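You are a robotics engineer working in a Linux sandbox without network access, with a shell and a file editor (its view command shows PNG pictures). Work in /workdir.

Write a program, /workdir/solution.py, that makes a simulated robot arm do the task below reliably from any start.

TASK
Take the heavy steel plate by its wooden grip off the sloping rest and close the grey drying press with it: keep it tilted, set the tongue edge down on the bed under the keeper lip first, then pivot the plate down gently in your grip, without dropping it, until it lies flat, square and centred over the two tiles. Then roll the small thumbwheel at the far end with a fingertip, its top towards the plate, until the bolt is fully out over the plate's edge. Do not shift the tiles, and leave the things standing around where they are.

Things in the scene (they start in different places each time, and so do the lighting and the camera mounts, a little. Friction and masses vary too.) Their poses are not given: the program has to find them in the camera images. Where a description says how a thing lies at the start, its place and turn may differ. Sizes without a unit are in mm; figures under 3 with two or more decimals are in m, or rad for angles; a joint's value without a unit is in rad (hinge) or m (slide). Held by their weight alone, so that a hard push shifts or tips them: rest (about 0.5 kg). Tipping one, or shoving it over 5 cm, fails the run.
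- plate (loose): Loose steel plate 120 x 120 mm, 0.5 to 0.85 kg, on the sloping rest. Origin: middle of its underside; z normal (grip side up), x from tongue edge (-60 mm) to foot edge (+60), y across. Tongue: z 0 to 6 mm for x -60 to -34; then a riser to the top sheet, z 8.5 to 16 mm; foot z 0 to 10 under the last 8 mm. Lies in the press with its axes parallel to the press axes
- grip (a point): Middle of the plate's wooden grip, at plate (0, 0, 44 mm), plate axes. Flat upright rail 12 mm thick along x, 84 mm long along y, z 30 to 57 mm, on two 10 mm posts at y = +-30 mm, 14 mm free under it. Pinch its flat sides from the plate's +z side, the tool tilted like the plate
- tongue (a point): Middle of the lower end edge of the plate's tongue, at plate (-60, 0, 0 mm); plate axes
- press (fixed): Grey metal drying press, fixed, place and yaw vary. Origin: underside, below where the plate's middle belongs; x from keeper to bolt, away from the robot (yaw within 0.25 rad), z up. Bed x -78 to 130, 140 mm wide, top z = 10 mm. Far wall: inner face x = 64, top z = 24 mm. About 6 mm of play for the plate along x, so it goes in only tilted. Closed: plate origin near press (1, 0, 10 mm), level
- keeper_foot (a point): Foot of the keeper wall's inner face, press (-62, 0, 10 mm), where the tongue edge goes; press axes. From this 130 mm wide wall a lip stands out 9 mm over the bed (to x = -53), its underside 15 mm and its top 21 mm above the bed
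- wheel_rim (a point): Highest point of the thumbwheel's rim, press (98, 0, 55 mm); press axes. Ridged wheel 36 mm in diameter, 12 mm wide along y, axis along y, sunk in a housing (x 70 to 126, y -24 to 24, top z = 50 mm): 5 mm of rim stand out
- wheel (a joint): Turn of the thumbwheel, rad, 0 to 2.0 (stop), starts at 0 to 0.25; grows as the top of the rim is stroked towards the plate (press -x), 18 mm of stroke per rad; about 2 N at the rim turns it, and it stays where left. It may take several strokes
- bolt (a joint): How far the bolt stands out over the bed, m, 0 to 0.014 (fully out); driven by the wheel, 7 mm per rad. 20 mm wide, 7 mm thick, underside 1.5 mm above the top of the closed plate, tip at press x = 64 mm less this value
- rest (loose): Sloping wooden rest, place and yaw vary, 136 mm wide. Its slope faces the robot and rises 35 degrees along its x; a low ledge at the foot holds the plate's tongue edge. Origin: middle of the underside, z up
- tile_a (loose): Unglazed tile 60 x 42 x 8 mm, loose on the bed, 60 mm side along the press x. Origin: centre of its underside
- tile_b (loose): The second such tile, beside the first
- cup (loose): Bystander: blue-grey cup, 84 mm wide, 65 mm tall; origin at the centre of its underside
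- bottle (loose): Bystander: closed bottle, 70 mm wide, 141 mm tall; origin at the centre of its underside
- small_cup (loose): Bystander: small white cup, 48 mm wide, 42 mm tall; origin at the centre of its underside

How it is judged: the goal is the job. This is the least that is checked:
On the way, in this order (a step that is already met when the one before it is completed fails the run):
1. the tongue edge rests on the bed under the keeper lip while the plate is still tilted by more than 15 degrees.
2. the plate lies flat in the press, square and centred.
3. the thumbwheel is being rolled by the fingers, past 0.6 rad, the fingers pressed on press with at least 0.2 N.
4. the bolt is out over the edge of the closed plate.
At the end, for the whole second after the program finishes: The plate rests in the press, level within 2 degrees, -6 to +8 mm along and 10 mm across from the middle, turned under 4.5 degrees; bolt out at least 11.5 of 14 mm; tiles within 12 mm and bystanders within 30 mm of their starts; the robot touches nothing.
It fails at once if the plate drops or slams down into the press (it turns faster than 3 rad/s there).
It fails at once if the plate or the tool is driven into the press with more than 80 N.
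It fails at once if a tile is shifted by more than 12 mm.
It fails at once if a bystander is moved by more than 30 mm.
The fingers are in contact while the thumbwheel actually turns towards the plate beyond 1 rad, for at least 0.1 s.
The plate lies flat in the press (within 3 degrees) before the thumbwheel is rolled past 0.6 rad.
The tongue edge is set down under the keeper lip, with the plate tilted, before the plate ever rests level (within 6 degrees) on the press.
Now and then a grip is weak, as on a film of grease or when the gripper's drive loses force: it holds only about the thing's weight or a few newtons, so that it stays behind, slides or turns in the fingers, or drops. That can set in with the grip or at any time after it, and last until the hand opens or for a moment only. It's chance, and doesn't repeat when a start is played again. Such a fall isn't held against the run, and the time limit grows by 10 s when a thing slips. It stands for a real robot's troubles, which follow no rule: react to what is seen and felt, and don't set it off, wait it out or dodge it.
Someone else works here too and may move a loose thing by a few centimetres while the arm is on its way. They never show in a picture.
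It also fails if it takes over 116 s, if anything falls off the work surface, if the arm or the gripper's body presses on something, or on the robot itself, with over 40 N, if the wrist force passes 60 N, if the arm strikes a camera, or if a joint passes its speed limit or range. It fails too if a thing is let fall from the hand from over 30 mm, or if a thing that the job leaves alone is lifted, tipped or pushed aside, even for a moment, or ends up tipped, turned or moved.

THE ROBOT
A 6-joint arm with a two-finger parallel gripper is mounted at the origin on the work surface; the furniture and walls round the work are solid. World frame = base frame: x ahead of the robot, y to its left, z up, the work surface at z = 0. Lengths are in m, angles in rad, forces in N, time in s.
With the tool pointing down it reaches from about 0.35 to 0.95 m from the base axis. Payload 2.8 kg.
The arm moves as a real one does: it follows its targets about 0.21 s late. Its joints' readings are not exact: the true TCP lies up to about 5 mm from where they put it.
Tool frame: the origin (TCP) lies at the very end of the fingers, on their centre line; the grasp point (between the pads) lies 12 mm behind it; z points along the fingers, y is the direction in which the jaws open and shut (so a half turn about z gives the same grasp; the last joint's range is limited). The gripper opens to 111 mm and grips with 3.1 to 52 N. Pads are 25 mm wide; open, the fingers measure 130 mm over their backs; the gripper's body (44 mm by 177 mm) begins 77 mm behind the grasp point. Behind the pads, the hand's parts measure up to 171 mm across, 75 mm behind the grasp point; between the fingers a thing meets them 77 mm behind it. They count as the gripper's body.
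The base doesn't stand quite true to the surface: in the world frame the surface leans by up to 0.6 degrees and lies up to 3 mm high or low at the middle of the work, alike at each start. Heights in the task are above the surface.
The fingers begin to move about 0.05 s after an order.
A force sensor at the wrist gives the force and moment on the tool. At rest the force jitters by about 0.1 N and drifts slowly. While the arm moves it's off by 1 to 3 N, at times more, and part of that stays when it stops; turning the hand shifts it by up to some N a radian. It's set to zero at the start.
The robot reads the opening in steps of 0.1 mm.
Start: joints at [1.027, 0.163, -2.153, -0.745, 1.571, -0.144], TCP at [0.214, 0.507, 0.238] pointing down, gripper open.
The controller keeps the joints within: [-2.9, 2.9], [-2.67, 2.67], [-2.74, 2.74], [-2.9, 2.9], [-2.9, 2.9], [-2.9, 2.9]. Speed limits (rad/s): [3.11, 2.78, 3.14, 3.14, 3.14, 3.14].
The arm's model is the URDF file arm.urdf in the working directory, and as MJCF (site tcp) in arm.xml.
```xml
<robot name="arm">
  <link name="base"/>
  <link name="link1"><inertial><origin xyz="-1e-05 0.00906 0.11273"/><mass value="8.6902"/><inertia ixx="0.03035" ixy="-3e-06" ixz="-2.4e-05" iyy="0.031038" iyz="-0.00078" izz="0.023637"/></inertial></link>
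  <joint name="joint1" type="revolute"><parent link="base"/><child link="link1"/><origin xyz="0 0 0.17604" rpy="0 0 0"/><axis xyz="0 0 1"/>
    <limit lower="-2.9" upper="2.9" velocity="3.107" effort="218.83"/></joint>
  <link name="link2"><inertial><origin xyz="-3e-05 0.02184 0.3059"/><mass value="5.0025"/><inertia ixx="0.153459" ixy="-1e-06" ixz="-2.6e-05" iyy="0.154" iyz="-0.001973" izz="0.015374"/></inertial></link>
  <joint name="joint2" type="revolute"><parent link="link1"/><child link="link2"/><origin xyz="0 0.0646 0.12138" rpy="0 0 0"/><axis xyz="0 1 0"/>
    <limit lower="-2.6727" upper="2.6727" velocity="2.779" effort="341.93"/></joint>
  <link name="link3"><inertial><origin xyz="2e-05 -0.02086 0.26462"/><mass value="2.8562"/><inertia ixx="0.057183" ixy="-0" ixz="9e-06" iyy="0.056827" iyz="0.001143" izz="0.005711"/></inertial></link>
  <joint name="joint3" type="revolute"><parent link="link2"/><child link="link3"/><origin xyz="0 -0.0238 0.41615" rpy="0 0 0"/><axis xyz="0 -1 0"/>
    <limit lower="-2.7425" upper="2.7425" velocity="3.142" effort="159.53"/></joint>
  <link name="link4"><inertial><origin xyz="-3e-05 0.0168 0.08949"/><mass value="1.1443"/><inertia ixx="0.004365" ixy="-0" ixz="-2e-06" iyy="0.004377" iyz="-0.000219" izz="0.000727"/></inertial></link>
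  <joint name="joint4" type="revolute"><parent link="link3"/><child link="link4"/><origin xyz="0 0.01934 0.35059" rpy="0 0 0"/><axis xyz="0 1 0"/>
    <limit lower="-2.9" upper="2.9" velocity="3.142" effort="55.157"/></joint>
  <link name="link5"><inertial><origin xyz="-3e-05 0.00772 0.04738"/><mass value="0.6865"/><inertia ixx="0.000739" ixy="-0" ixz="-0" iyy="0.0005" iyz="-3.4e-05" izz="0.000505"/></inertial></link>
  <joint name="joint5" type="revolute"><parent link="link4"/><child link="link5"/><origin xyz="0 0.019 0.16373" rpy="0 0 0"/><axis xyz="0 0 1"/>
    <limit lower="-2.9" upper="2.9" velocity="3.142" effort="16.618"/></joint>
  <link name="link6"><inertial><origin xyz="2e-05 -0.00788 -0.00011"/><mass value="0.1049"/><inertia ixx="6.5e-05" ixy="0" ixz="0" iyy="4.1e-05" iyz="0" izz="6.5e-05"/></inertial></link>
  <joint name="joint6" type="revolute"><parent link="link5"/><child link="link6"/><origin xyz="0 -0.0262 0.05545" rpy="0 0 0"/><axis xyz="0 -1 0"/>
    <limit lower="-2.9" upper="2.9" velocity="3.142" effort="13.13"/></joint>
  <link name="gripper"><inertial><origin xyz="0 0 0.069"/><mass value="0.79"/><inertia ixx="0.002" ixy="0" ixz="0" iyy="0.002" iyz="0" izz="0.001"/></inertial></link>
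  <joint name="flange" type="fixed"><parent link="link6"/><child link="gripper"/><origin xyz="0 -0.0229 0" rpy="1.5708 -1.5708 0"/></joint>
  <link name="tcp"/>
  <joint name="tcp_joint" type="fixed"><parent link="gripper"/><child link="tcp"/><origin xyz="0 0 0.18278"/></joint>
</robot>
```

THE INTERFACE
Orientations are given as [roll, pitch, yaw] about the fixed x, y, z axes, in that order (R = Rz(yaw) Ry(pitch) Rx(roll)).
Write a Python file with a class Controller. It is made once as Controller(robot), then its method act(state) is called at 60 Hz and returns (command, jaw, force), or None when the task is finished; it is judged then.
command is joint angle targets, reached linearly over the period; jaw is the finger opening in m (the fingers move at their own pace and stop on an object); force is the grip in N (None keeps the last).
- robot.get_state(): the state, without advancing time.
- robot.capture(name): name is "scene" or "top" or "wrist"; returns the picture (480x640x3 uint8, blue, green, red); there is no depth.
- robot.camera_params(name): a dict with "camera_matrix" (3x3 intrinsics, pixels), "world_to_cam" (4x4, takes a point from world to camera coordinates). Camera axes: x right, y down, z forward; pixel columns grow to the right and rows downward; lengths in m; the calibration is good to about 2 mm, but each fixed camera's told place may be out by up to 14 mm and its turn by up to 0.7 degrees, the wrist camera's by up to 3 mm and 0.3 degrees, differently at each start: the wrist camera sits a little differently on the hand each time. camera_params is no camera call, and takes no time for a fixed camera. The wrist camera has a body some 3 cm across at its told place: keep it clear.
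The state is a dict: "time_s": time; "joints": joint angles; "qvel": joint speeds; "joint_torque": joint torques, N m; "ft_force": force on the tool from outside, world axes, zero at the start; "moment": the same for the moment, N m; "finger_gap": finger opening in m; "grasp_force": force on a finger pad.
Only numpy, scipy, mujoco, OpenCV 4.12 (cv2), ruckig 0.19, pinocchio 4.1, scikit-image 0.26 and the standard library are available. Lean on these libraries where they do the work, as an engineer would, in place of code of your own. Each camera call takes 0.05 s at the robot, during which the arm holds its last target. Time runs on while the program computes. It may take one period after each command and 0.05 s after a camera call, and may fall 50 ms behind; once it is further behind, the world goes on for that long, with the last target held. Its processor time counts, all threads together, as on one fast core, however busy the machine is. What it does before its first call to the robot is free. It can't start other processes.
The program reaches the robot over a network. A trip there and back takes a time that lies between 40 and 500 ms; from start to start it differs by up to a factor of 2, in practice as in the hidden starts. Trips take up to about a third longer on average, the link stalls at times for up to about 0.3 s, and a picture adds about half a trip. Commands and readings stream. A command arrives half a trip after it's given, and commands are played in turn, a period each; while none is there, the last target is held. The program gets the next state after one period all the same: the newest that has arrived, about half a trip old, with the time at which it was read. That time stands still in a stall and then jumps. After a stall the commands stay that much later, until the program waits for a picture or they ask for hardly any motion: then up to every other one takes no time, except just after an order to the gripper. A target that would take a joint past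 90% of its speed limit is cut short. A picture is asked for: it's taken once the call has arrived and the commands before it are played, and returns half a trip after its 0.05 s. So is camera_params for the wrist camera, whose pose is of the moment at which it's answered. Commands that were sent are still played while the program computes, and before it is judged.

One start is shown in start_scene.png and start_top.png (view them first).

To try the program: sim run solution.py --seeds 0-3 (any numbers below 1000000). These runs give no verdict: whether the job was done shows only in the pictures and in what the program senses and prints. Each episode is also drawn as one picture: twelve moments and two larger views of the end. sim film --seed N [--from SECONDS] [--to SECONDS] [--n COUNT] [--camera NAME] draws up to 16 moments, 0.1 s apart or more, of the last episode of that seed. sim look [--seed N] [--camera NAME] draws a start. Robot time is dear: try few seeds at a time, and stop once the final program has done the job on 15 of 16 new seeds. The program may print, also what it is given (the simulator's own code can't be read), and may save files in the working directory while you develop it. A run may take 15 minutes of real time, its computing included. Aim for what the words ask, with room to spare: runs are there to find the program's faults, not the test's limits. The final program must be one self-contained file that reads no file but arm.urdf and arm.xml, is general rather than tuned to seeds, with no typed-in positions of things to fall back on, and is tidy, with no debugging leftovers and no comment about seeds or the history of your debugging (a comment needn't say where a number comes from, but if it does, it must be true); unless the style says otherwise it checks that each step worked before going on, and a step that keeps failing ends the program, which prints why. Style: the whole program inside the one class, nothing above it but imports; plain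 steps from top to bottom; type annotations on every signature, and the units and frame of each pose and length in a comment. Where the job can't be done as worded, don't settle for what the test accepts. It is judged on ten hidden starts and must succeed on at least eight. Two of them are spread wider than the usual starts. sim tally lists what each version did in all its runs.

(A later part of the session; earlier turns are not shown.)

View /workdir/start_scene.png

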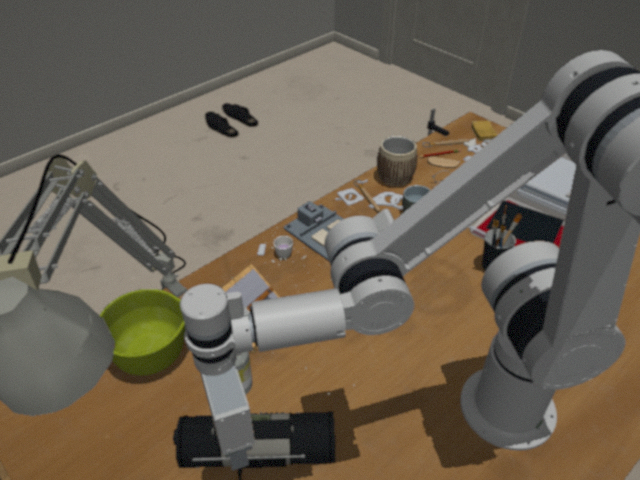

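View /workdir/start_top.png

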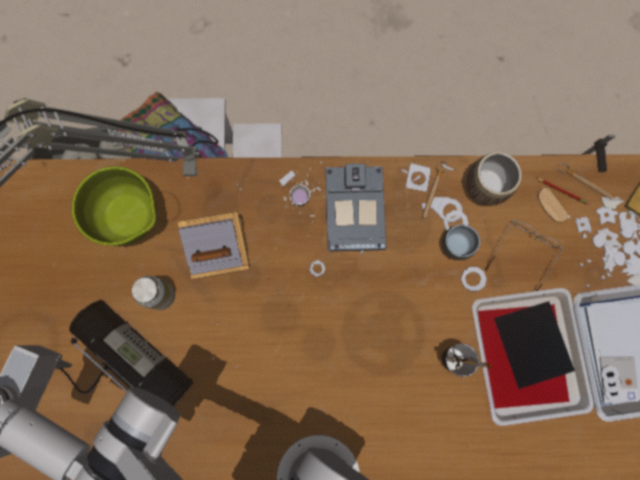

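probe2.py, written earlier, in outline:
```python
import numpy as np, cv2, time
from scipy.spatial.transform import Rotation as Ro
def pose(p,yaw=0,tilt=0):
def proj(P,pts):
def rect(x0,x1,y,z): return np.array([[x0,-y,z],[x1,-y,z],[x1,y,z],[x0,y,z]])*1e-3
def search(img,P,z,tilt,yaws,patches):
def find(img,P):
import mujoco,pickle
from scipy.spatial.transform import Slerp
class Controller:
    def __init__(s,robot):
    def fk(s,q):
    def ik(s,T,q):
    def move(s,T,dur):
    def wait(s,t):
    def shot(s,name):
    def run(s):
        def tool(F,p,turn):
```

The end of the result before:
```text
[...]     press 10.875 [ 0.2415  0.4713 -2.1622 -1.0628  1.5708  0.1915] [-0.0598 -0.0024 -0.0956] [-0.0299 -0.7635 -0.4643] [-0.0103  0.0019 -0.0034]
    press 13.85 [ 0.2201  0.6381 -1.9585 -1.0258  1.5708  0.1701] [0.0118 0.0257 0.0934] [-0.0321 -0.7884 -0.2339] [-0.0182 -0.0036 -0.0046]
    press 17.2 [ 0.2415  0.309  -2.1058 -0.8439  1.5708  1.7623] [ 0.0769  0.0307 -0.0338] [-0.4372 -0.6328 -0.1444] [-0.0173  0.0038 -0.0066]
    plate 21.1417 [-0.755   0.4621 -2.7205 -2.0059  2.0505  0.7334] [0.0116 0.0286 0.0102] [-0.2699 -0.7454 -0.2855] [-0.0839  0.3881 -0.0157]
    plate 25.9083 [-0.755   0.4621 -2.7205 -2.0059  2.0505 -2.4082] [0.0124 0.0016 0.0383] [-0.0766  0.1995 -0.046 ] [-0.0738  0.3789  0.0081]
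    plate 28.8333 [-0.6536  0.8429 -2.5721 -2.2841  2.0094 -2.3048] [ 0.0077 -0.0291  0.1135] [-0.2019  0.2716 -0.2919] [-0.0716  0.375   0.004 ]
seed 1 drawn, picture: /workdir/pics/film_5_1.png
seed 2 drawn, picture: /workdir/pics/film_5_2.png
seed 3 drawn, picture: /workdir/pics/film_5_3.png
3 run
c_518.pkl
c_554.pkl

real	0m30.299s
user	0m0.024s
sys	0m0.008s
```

```bash
cd /workdir; python -c "
import pickle,cv2,numpy as np
for n in (518,554):
    D=pickle.load(open(f'd/c_{n}.pkl','rb'));im=[s['im'] for s in D['shots']]+[D['top']]
    cv2.imwrite(f'm{n}.png',np.vstack([np.hstack(im[i:i+3]) for i in (0,3,6)]))"
```

View /workdir/pics/film_5_1.png

View /workdir/m518.png

View /workdir/m554.png

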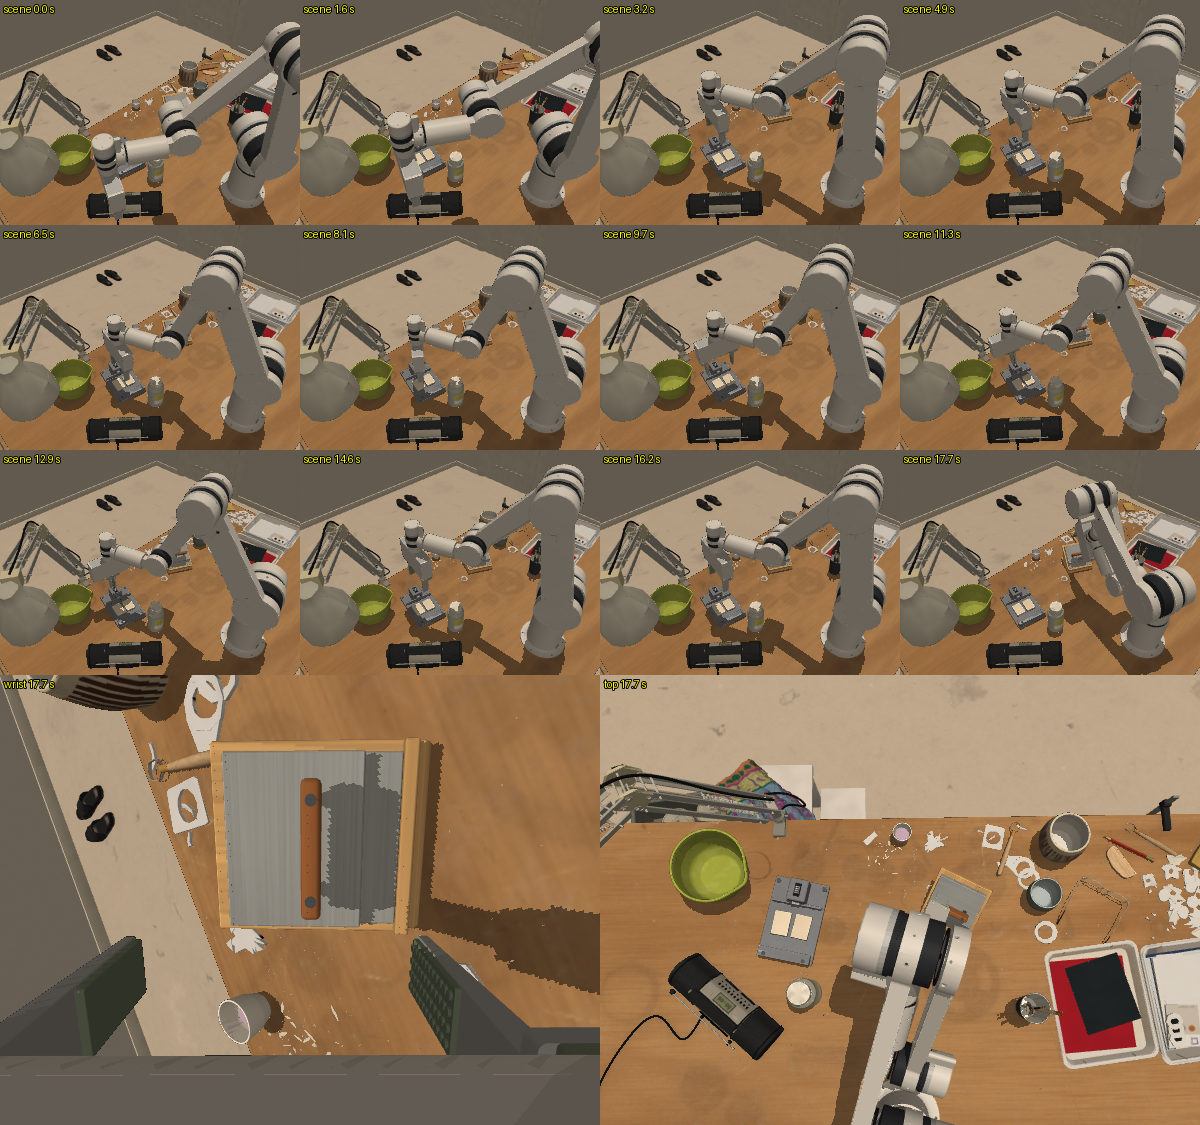

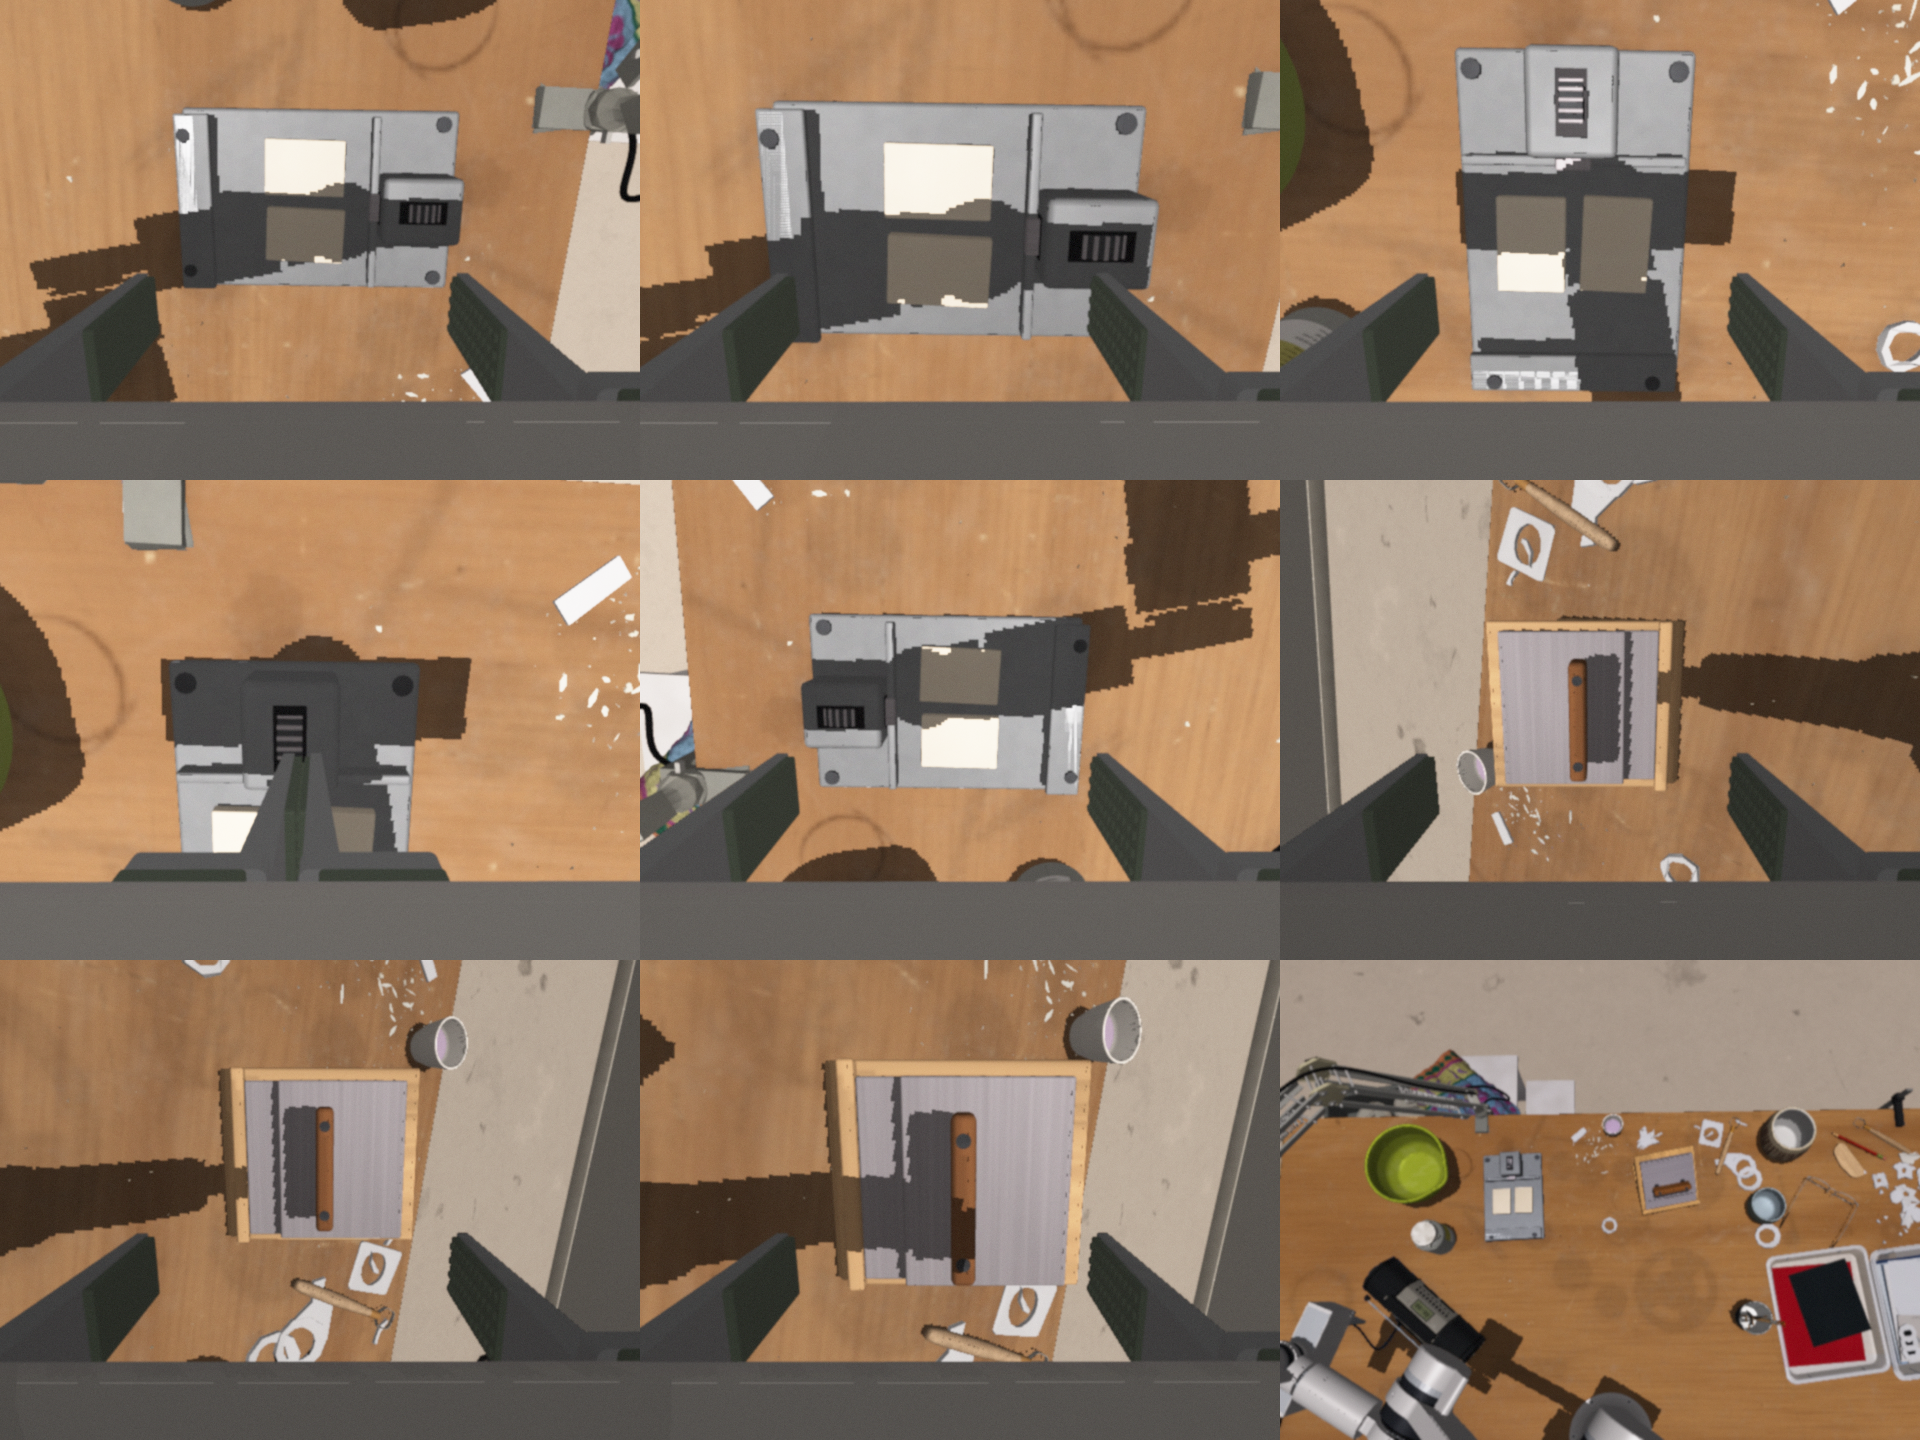

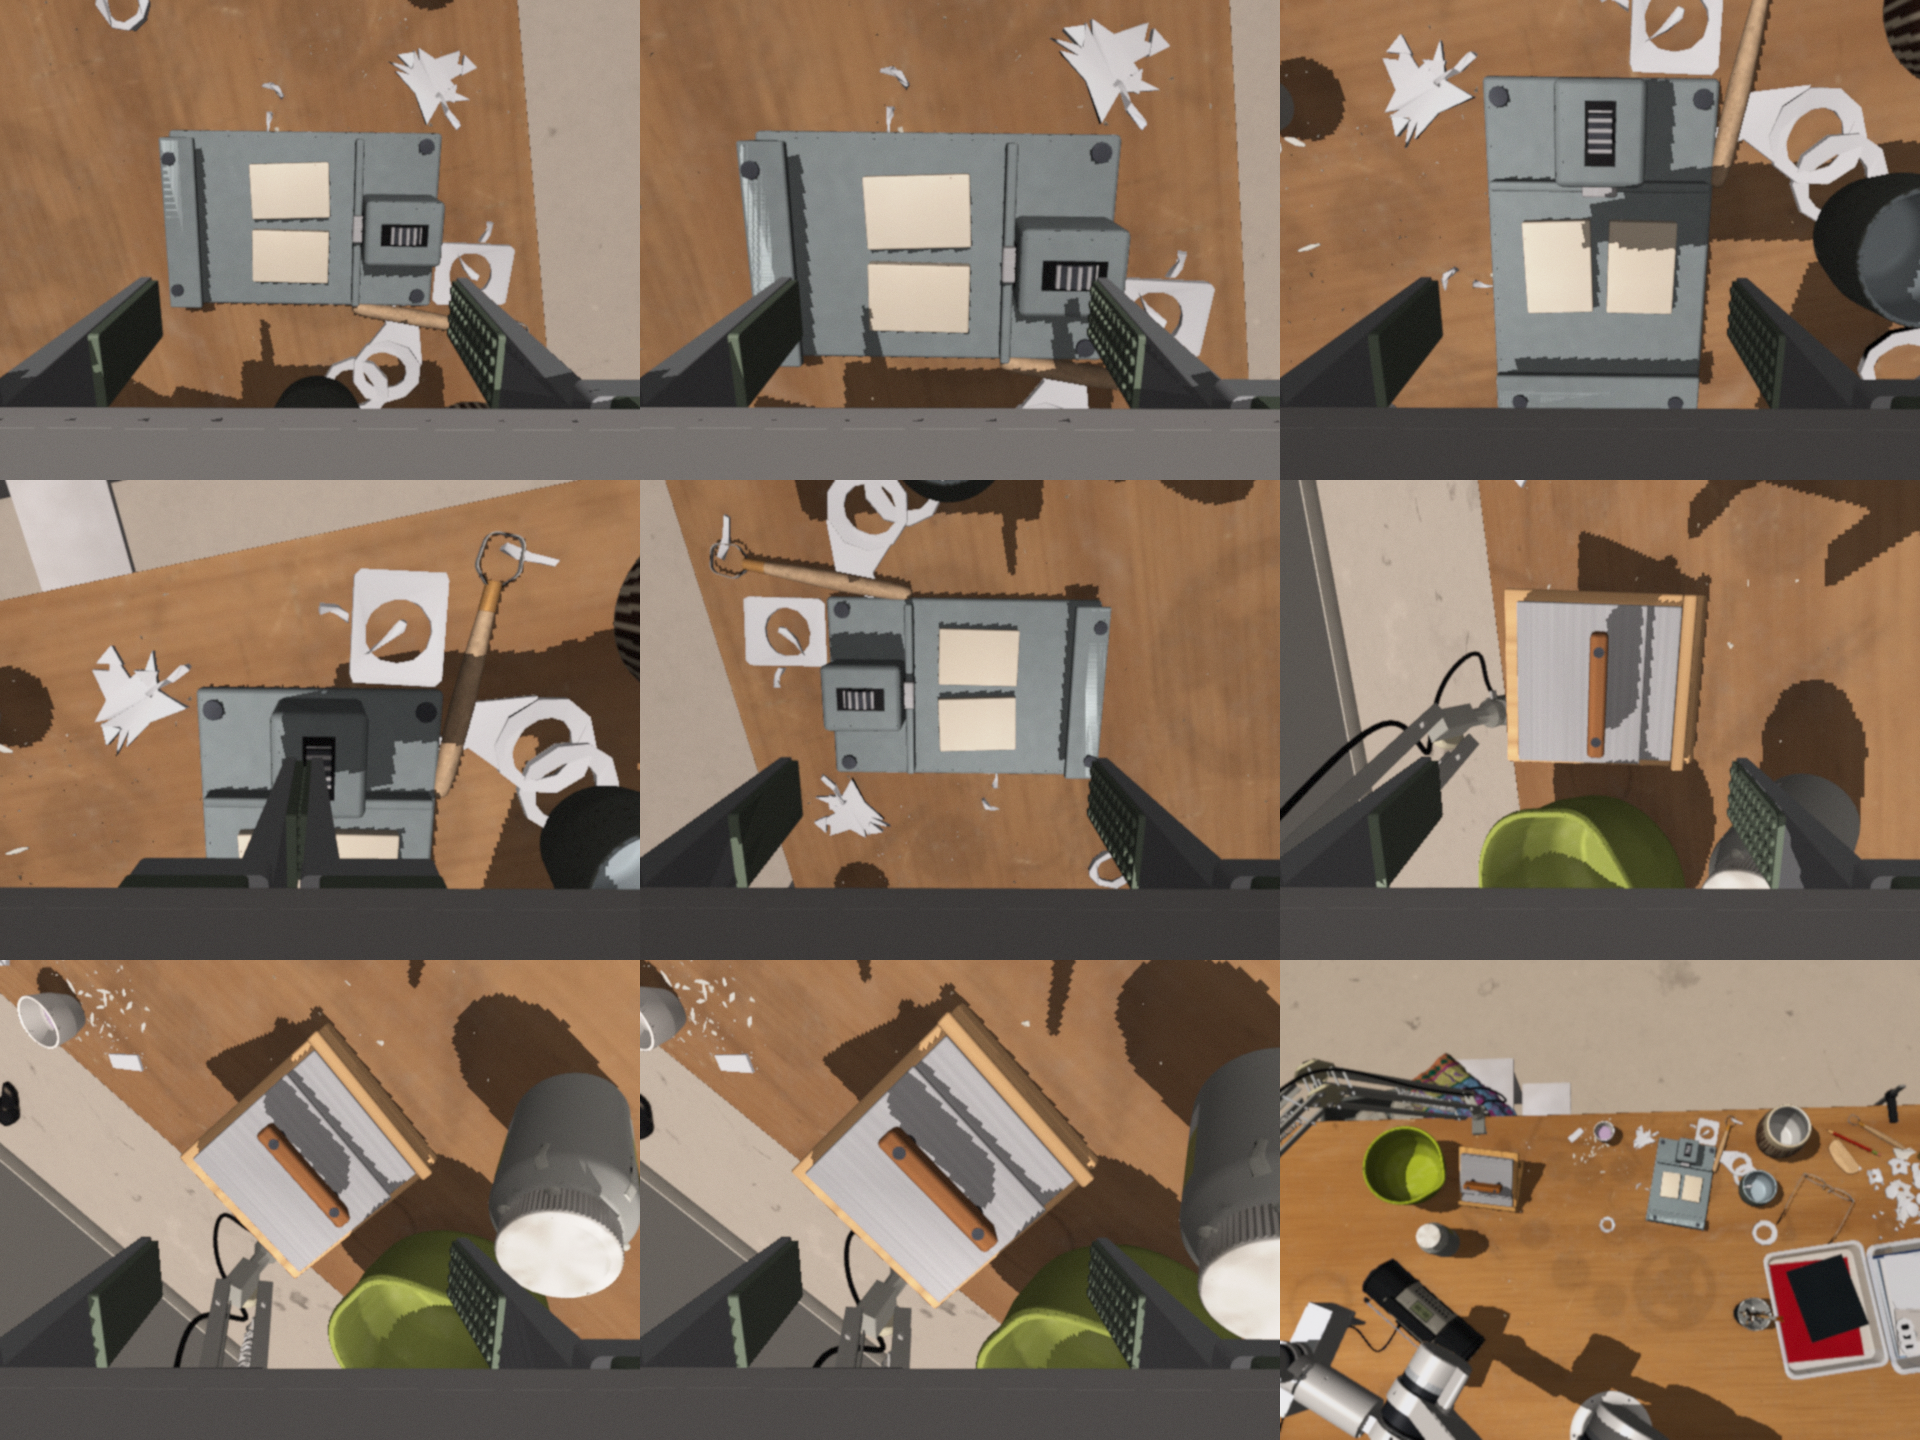

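```bash
cd /workdir; cat > reach.py <<'E'
from probe2 import *
class R:
    def get_state(s): return dict(joints=[1.027,0.163,-2.153,-0.745,1.571,-0.144])
c=Controller(R())
def tool(F,p,turn):
    T=np.eye(4);T[:3,:3]=Ro.from_euler('ZX',[turn,np.pi]).as_matrix();T[:3,3]=p;return F@T
P=K@np.linalg.inv(C)[:3]
q0=np.array([0,.6,-2.3,-1.8,1.57,-1.57])
def info(T):
    q=c.ik(T,q0);c.fk(q);p=c.d.xpos[4];return q,np.hypot(*p[:2]),p[2]
if __name__=='__main__':
  L=[]
  for i in [1,2,3]+list(range(10,58)):
    im=cv2.imread(f'tops/{i}.png' if i>9 else f'pics/look_{i}.png');(_,A),(_,B)=find(im,P);L.append((i,A,B))
    q,r,z=info(tool(B,[0,0,.032],np.pi/2));q2,r2,z2=info(tool(B,[0,0,.2 if i<9 else .075],np.pi/2))
    F=A@pose([-.058,0,.01],0,np.radians(25))@pose([.06,0,0]);q3,r3,z3=info(tool(F,[0,0,.032],np.pi/2))
    print(i,B[:2,3],'yaw %.2f'%np.arctan2(B[1,0],B[0,0]),q.round(2),'%.3f %.3f | %.2f %.3f %.3f | %.2f %.3f %.3f'%(r,z,q2[2],r2,z2,q3[2],r3,z3))
  pickle.dump(L,open('d/L.pkl','wb'))
E
python reach.py; sim film --seed 2 --from 26 --to 31 --n 4 --camera scene;  sim film --seed 1 --from 17 --to 17.8 --n 4 --camera scene
```

View /workdir/pics/film_5_2.png

```text
1 [ 0.546 -0.122] yaw -0.48 [-0.32  1.18 -2.43 -2.64  1.48 -1.44] 0.235 0.142 | -2.83 0.148 0.280 | -2.38 0.282 0.203
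2 [0.598 0.286] yaw -0.12 [ 0.45  1.05 -2.13 -2.14  1.26 -1.09] 0.352 0.155 | -2.43 0.280 0.299 | -2.36 0.283 0.185
3 [ 0.594 -0.134] yaw 0.18 [-0.52  1.06 -2.34 -2.32  1.95 -2.17] 0.280 0.162 | -2.68 0.195 0.312 | -2.37 0.279 0.185
10 [0.51 0.15] yaw 0.30 [ 0.07  1.25 -2.51 -2.79  1.7  -1.76] 0.200 0.143 | -2.63 0.176 0.178 | -2.32 0.298 0.185
11 [0.478 0.122] yaw -0.30 [ 0.25  1.25 -2.56 -2.78  1.27 -1.11] 0.186 0.154 | -2.67 0.168 0.191 | -2.67 0.172 0.196
12 [ 0.502 -0.194] yaw -0.18 [-0.65  1.22 -2.51 -2.71  1.83 -1.96] 0.206 0.150 | -2.63 0.182 0.186 | -2.21 0.336 0.189
13 [ 0.658 -0.146] yaw -0.54 [-0.28  1.08 -2.12 -2.23  1.42 -1.35] 0.350 0.143 | -2.23 0.328 0.179 | -2.29 0.308 0.187
14 [ 0.642 -0.106] yaw -0.00 [-0.37  1.08 -2.22 -2.31  1.78 -1.88] 0.318 0.146 | -2.33 0.294 0.182 | -2.62 0.184 0.183
15 [0.542 0.15 ] yaw -0.18 [ 0.24  1.14 -2.41 -2.55  1.34 -1.22] 0.247 0.148 | -2.51 0.226 0.184 | -2.32 0.298 0.182
16 [0.558 0.046] yaw 0.24 [-0.17  1.18 -2.46 -2.63  1.8  -1.91] 0.227 0.148 | -2.57 0.203 0.184 | -2.44 0.258 0.197
17 [0.51  0.202] yaw 0.18 [ 0.25  1.21 -2.46 -2.71  1.53 -1.51] 0.222 0.141 | -2.57 0.199 0.176 | -2.28 0.311 0.188
18 [ 0.474 -0.09 ] yaw -0.30 [-0.38  1.4  -2.61 -3.05  1.61 -1.63] 0.155 0.141 | -2.73 0.133 0.176 | -2.37 0.285 0.202
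19 [ 0.654 -0.09 ] yaw -0.18 [-0.28  1.09 -2.18 -2.31  1.63 -1.65] 0.329 0.141 | -2.29 0.304 0.176 | -2.46 0.253 0.201
20 [ 0.49  -0.066] yaw 0.06 [-0.45  1.34 -2.61 -2.93  1.85 -2.  ] 0.163 0.152 | -2.74 0.139 0.189 | -2.37 0.278 0.184
21 [0.486 0.262] yaw -0.24 [ 0.54  1.06 -2.41 -2.37  1.15 -0.89] 0.255 0.169 | -2.50 0.240 0.207 | -2.56 0.205 0.182
22 [0.454 0.262] yaw -0.06 [ 0.53  1.17 -2.49 -2.61  1.24 -1.07] 0.218 0.156 | -2.59 0.200 0.193 | -2.39 0.274 0.193
23 [0.65 0.21] yaw -0.06 [ 0.27  1.07 -2.09 -2.18  1.38 -1.3 ] 0.361 0.145 | -2.20 0.339 0.181 | -2.51 0.224 0.182
24 [ 0.498 -0.17 ] yaw -0.48 [-0.48  1.26 -2.51 -2.81  1.57 -1.57] 0.199 0.140 | -2.63 0.175 0.176 | -2.23 0.327 0.182
25 [0.562 0.07 ] yaw 0.30 [-0.13  1.16 -2.44 -2.6   1.81 -1.93] 0.234 0.148 | -2.56 0.209 0.185 | -2.61 0.190 0.188
26 [0.61  0.182] yaw -0.36 [ 0.31  1.03 -2.2  -2.16  1.2  -0.99] 0.331 0.161 | -2.29 0.314 0.198 | -2.32 0.301 0.196
27 [0.59  0.286] yaw -0.06 [ 0.44  1.06 -2.16 -2.2   1.29 -1.15] 0.341 0.151 | -2.25 0.322 0.188 | -2.32 0.299 0.191
28 [0.578 0.258] yaw 0.06 [ 0.37  1.09 -2.23 -2.34  1.4  -1.32] 0.311 0.144 | -2.34 0.289 0.180 | -2.27 0.320 0.197
29 [ 0.438 -0.15 ] yaw 0.18 [-0.79  1.32 -2.73 -2.86  2.06 -2.44] 0.140 0.185 | -2.86 0.121 0.227 | -2.32 0.295 0.183
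30 [0.634 0.214] yaw -0.06 [ 0.28  1.08 -2.13 -2.22  1.38 -1.29] 0.348 0.146 | -2.23 0.326 0.181 | -2.57 0.205 0.188
31 [ 0.51  -0.162] yaw 0.24 [-0.69  1.09 -2.54 -2.46  2.05 -2.41] 0.212 0.182 | -2.65 0.193 0.222 | -2.47 0.251 0.203
32 [0.494 0.19 ] yaw 0.42 [ 0.14  1.26 -2.52 -2.8   1.73 -1.81] 0.197 0.144 | -2.64 0.173 0.180 | -2.33 0.291 0.183
33 [ 0.53 -0.13] yaw 0.06 [-0.55  1.17 -2.5  -2.62  1.91 -2.09] 0.214 0.157 | -2.62 0.191 0.194 | -2.55 0.212 0.186
34 [0.494 0.206] yaw 0.60 [ 0.11  1.22 -2.52 -2.72  1.84 -1.98] 0.203 0.151 | -2.64 0.179 0.188 | -2.43 0.256 0.187
35 [0.47  0.266] yaw -0.12 [ 0.54  1.12 -2.45 -2.51  1.21 -1.  ] 0.236 0.160 | -2.55 0.219 0.198 | -2.56 0.207 0.183
36 [0.57 0.21] yaw 0.06 [ 0.28  1.12 -2.3  -2.45  1.45 -1.39] 0.283 0.142 | -2.41 0.261 0.178 | -2.55 0.214 0.190
37 [ 0.626 -0.134] yaw -0.60 [-0.25  1.08 -2.21 -2.31  1.38 -1.28] 0.320 0.146 | -2.31 0.298 0.181 | -2.63 0.181 0.183
38 [0.594 0.25 ] yaw 0.06 [ 0.34  1.09 -2.2  -2.31  1.41 -1.34] 0.322 0.144 | -2.31 0.299 0.179 | -2.57 0.210 0.194
39 [0.478 0.15 ] yaw -0.24 [ 0.3   1.24 -2.55 -2.75  1.27 -1.11] 0.193 0.153 | -2.65 0.175 0.191 | -2.50 0.240 0.204
40 [ 0.49  -0.074] yaw 0.24 [-0.53  1.27 -2.63 -2.8   1.98 -2.24] 0.167 0.168 | -2.76 0.145 0.207 | -2.39 0.274 0.193
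41 [0.522 0.134] yaw -0.18 [ 0.21  1.19 -2.46 -2.66  1.35 -1.24] 0.223 0.147 | -2.57 0.202 0.183 | -2.66 0.176 0.195
42 [0.59  0.202] yaw 0.30 [ 0.17  1.12 -2.28 -2.43  1.64 -1.68] 0.292 0.141 | -2.39 0.267 0.176 | -2.43 0.258 0.188
43 [0.582 0.118] yaw -0.24 [ 0.17  1.11 -2.33 -2.44  1.34 -1.23] 0.277 0.148 | -2.43 0.256 0.184 | -2.32 0.305 0.205
44 [ 0.47  -0.082] yaw 0.42 [-0.63  1.2  -2.7  -2.67  2.09 -2.53] 0.158 0.194 | -2.81 0.140 0.237 | -2.35 0.287 0.188
45 [0.438 0.206] yaw -0.06 [ 0.42  1.3  -2.59 -2.87  1.3  -1.17] 0.174 0.151 | -2.70 0.156 0.187 | -2.55 0.217 0.195
46 [ 0.59  -0.078] yaw -0.24 [-0.27  1.14 -2.35 -2.53  1.59 -1.6 ] 0.265 0.140 | -2.46 0.241 0.176 | -2.36 0.283 0.183
47 [0.482 0.194] yaw 0.42 [ 0.15  1.28 -2.54 -2.85  1.72 -1.79] 0.188 0.144 | -2.66 0.164 0.179 | -2.26 0.320 0.189
48 [0.578 0.222] yaw -0.12 [ 0.35  1.08 -2.26 -2.33  1.31 -1.18] 0.304 0.150 | -2.36 0.284 0.186 | -2.66 0.179 0.200
49 [0.662 0.198] yaw 0.36 [ 0.12  1.08 -2.1  -2.21  1.71 -1.77] 0.358 0.143 | -2.21 0.334 0.178 | -2.39 0.271 0.185
50 [0.494 0.182] yaw 0.36 [ 0.14  1.27 -2.52 -2.82  1.7  -1.75] 0.195 0.143 | -2.64 0.171 0.178 | -2.50 0.233 0.194
51 [ 0.518 -0.134] yaw -0.18 [-0.49  1.24 -2.51 -2.77  1.75 -1.83] 0.203 0.145 | -2.63 0.179 0.180 | -2.33 0.296 0.190
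52 [ 0.482 -0.194] yaw -0.06 [-0.72  1.22 -2.57 -2.73  1.93 -2.14] 0.189 0.160 | -2.69 0.166 0.198 | -2.30 0.309 0.195
53 [ 0.67  -0.102] yaw -0.36 [-0.24  1.09 -2.12 -2.25  1.5  -1.47] 0.350 0.141 | -2.23 0.326 0.176 | -2.43 0.259 0.186
54 [ 0.518 -0.19 ] yaw -0.36 [-0.55  1.21 -2.46 -2.7   1.68 -1.72] 0.220 0.142 | -2.58 0.196 0.177 | -2.34 0.290 0.188
55 [0.422 0.31 ] yaw 0.42 [ 0.51  1.26 -2.51 -2.81  1.52 -1.5 ] 0.198 0.141 | -2.63 0.175 0.176 | -2.49 0.233 0.182
56 [0.65  0.138] yaw -0.00 [ 0.12  1.09 -2.16 -2.29  1.5  -1.48] 0.337 0.141 | -2.27 0.313 0.176 | -2.47 0.244 0.191
57 [0.662 0.15 ] yaw -0.06 [ 0.15  1.08 -2.11 -2.23  1.45 -1.4 ] 0.353 0.142 | -2.22 0.330 0.178 | -2.69 0.160 0.187
picture: /workdir/pics/part_0_2.png
picture: /workdir/pics/part_1_1.png
```

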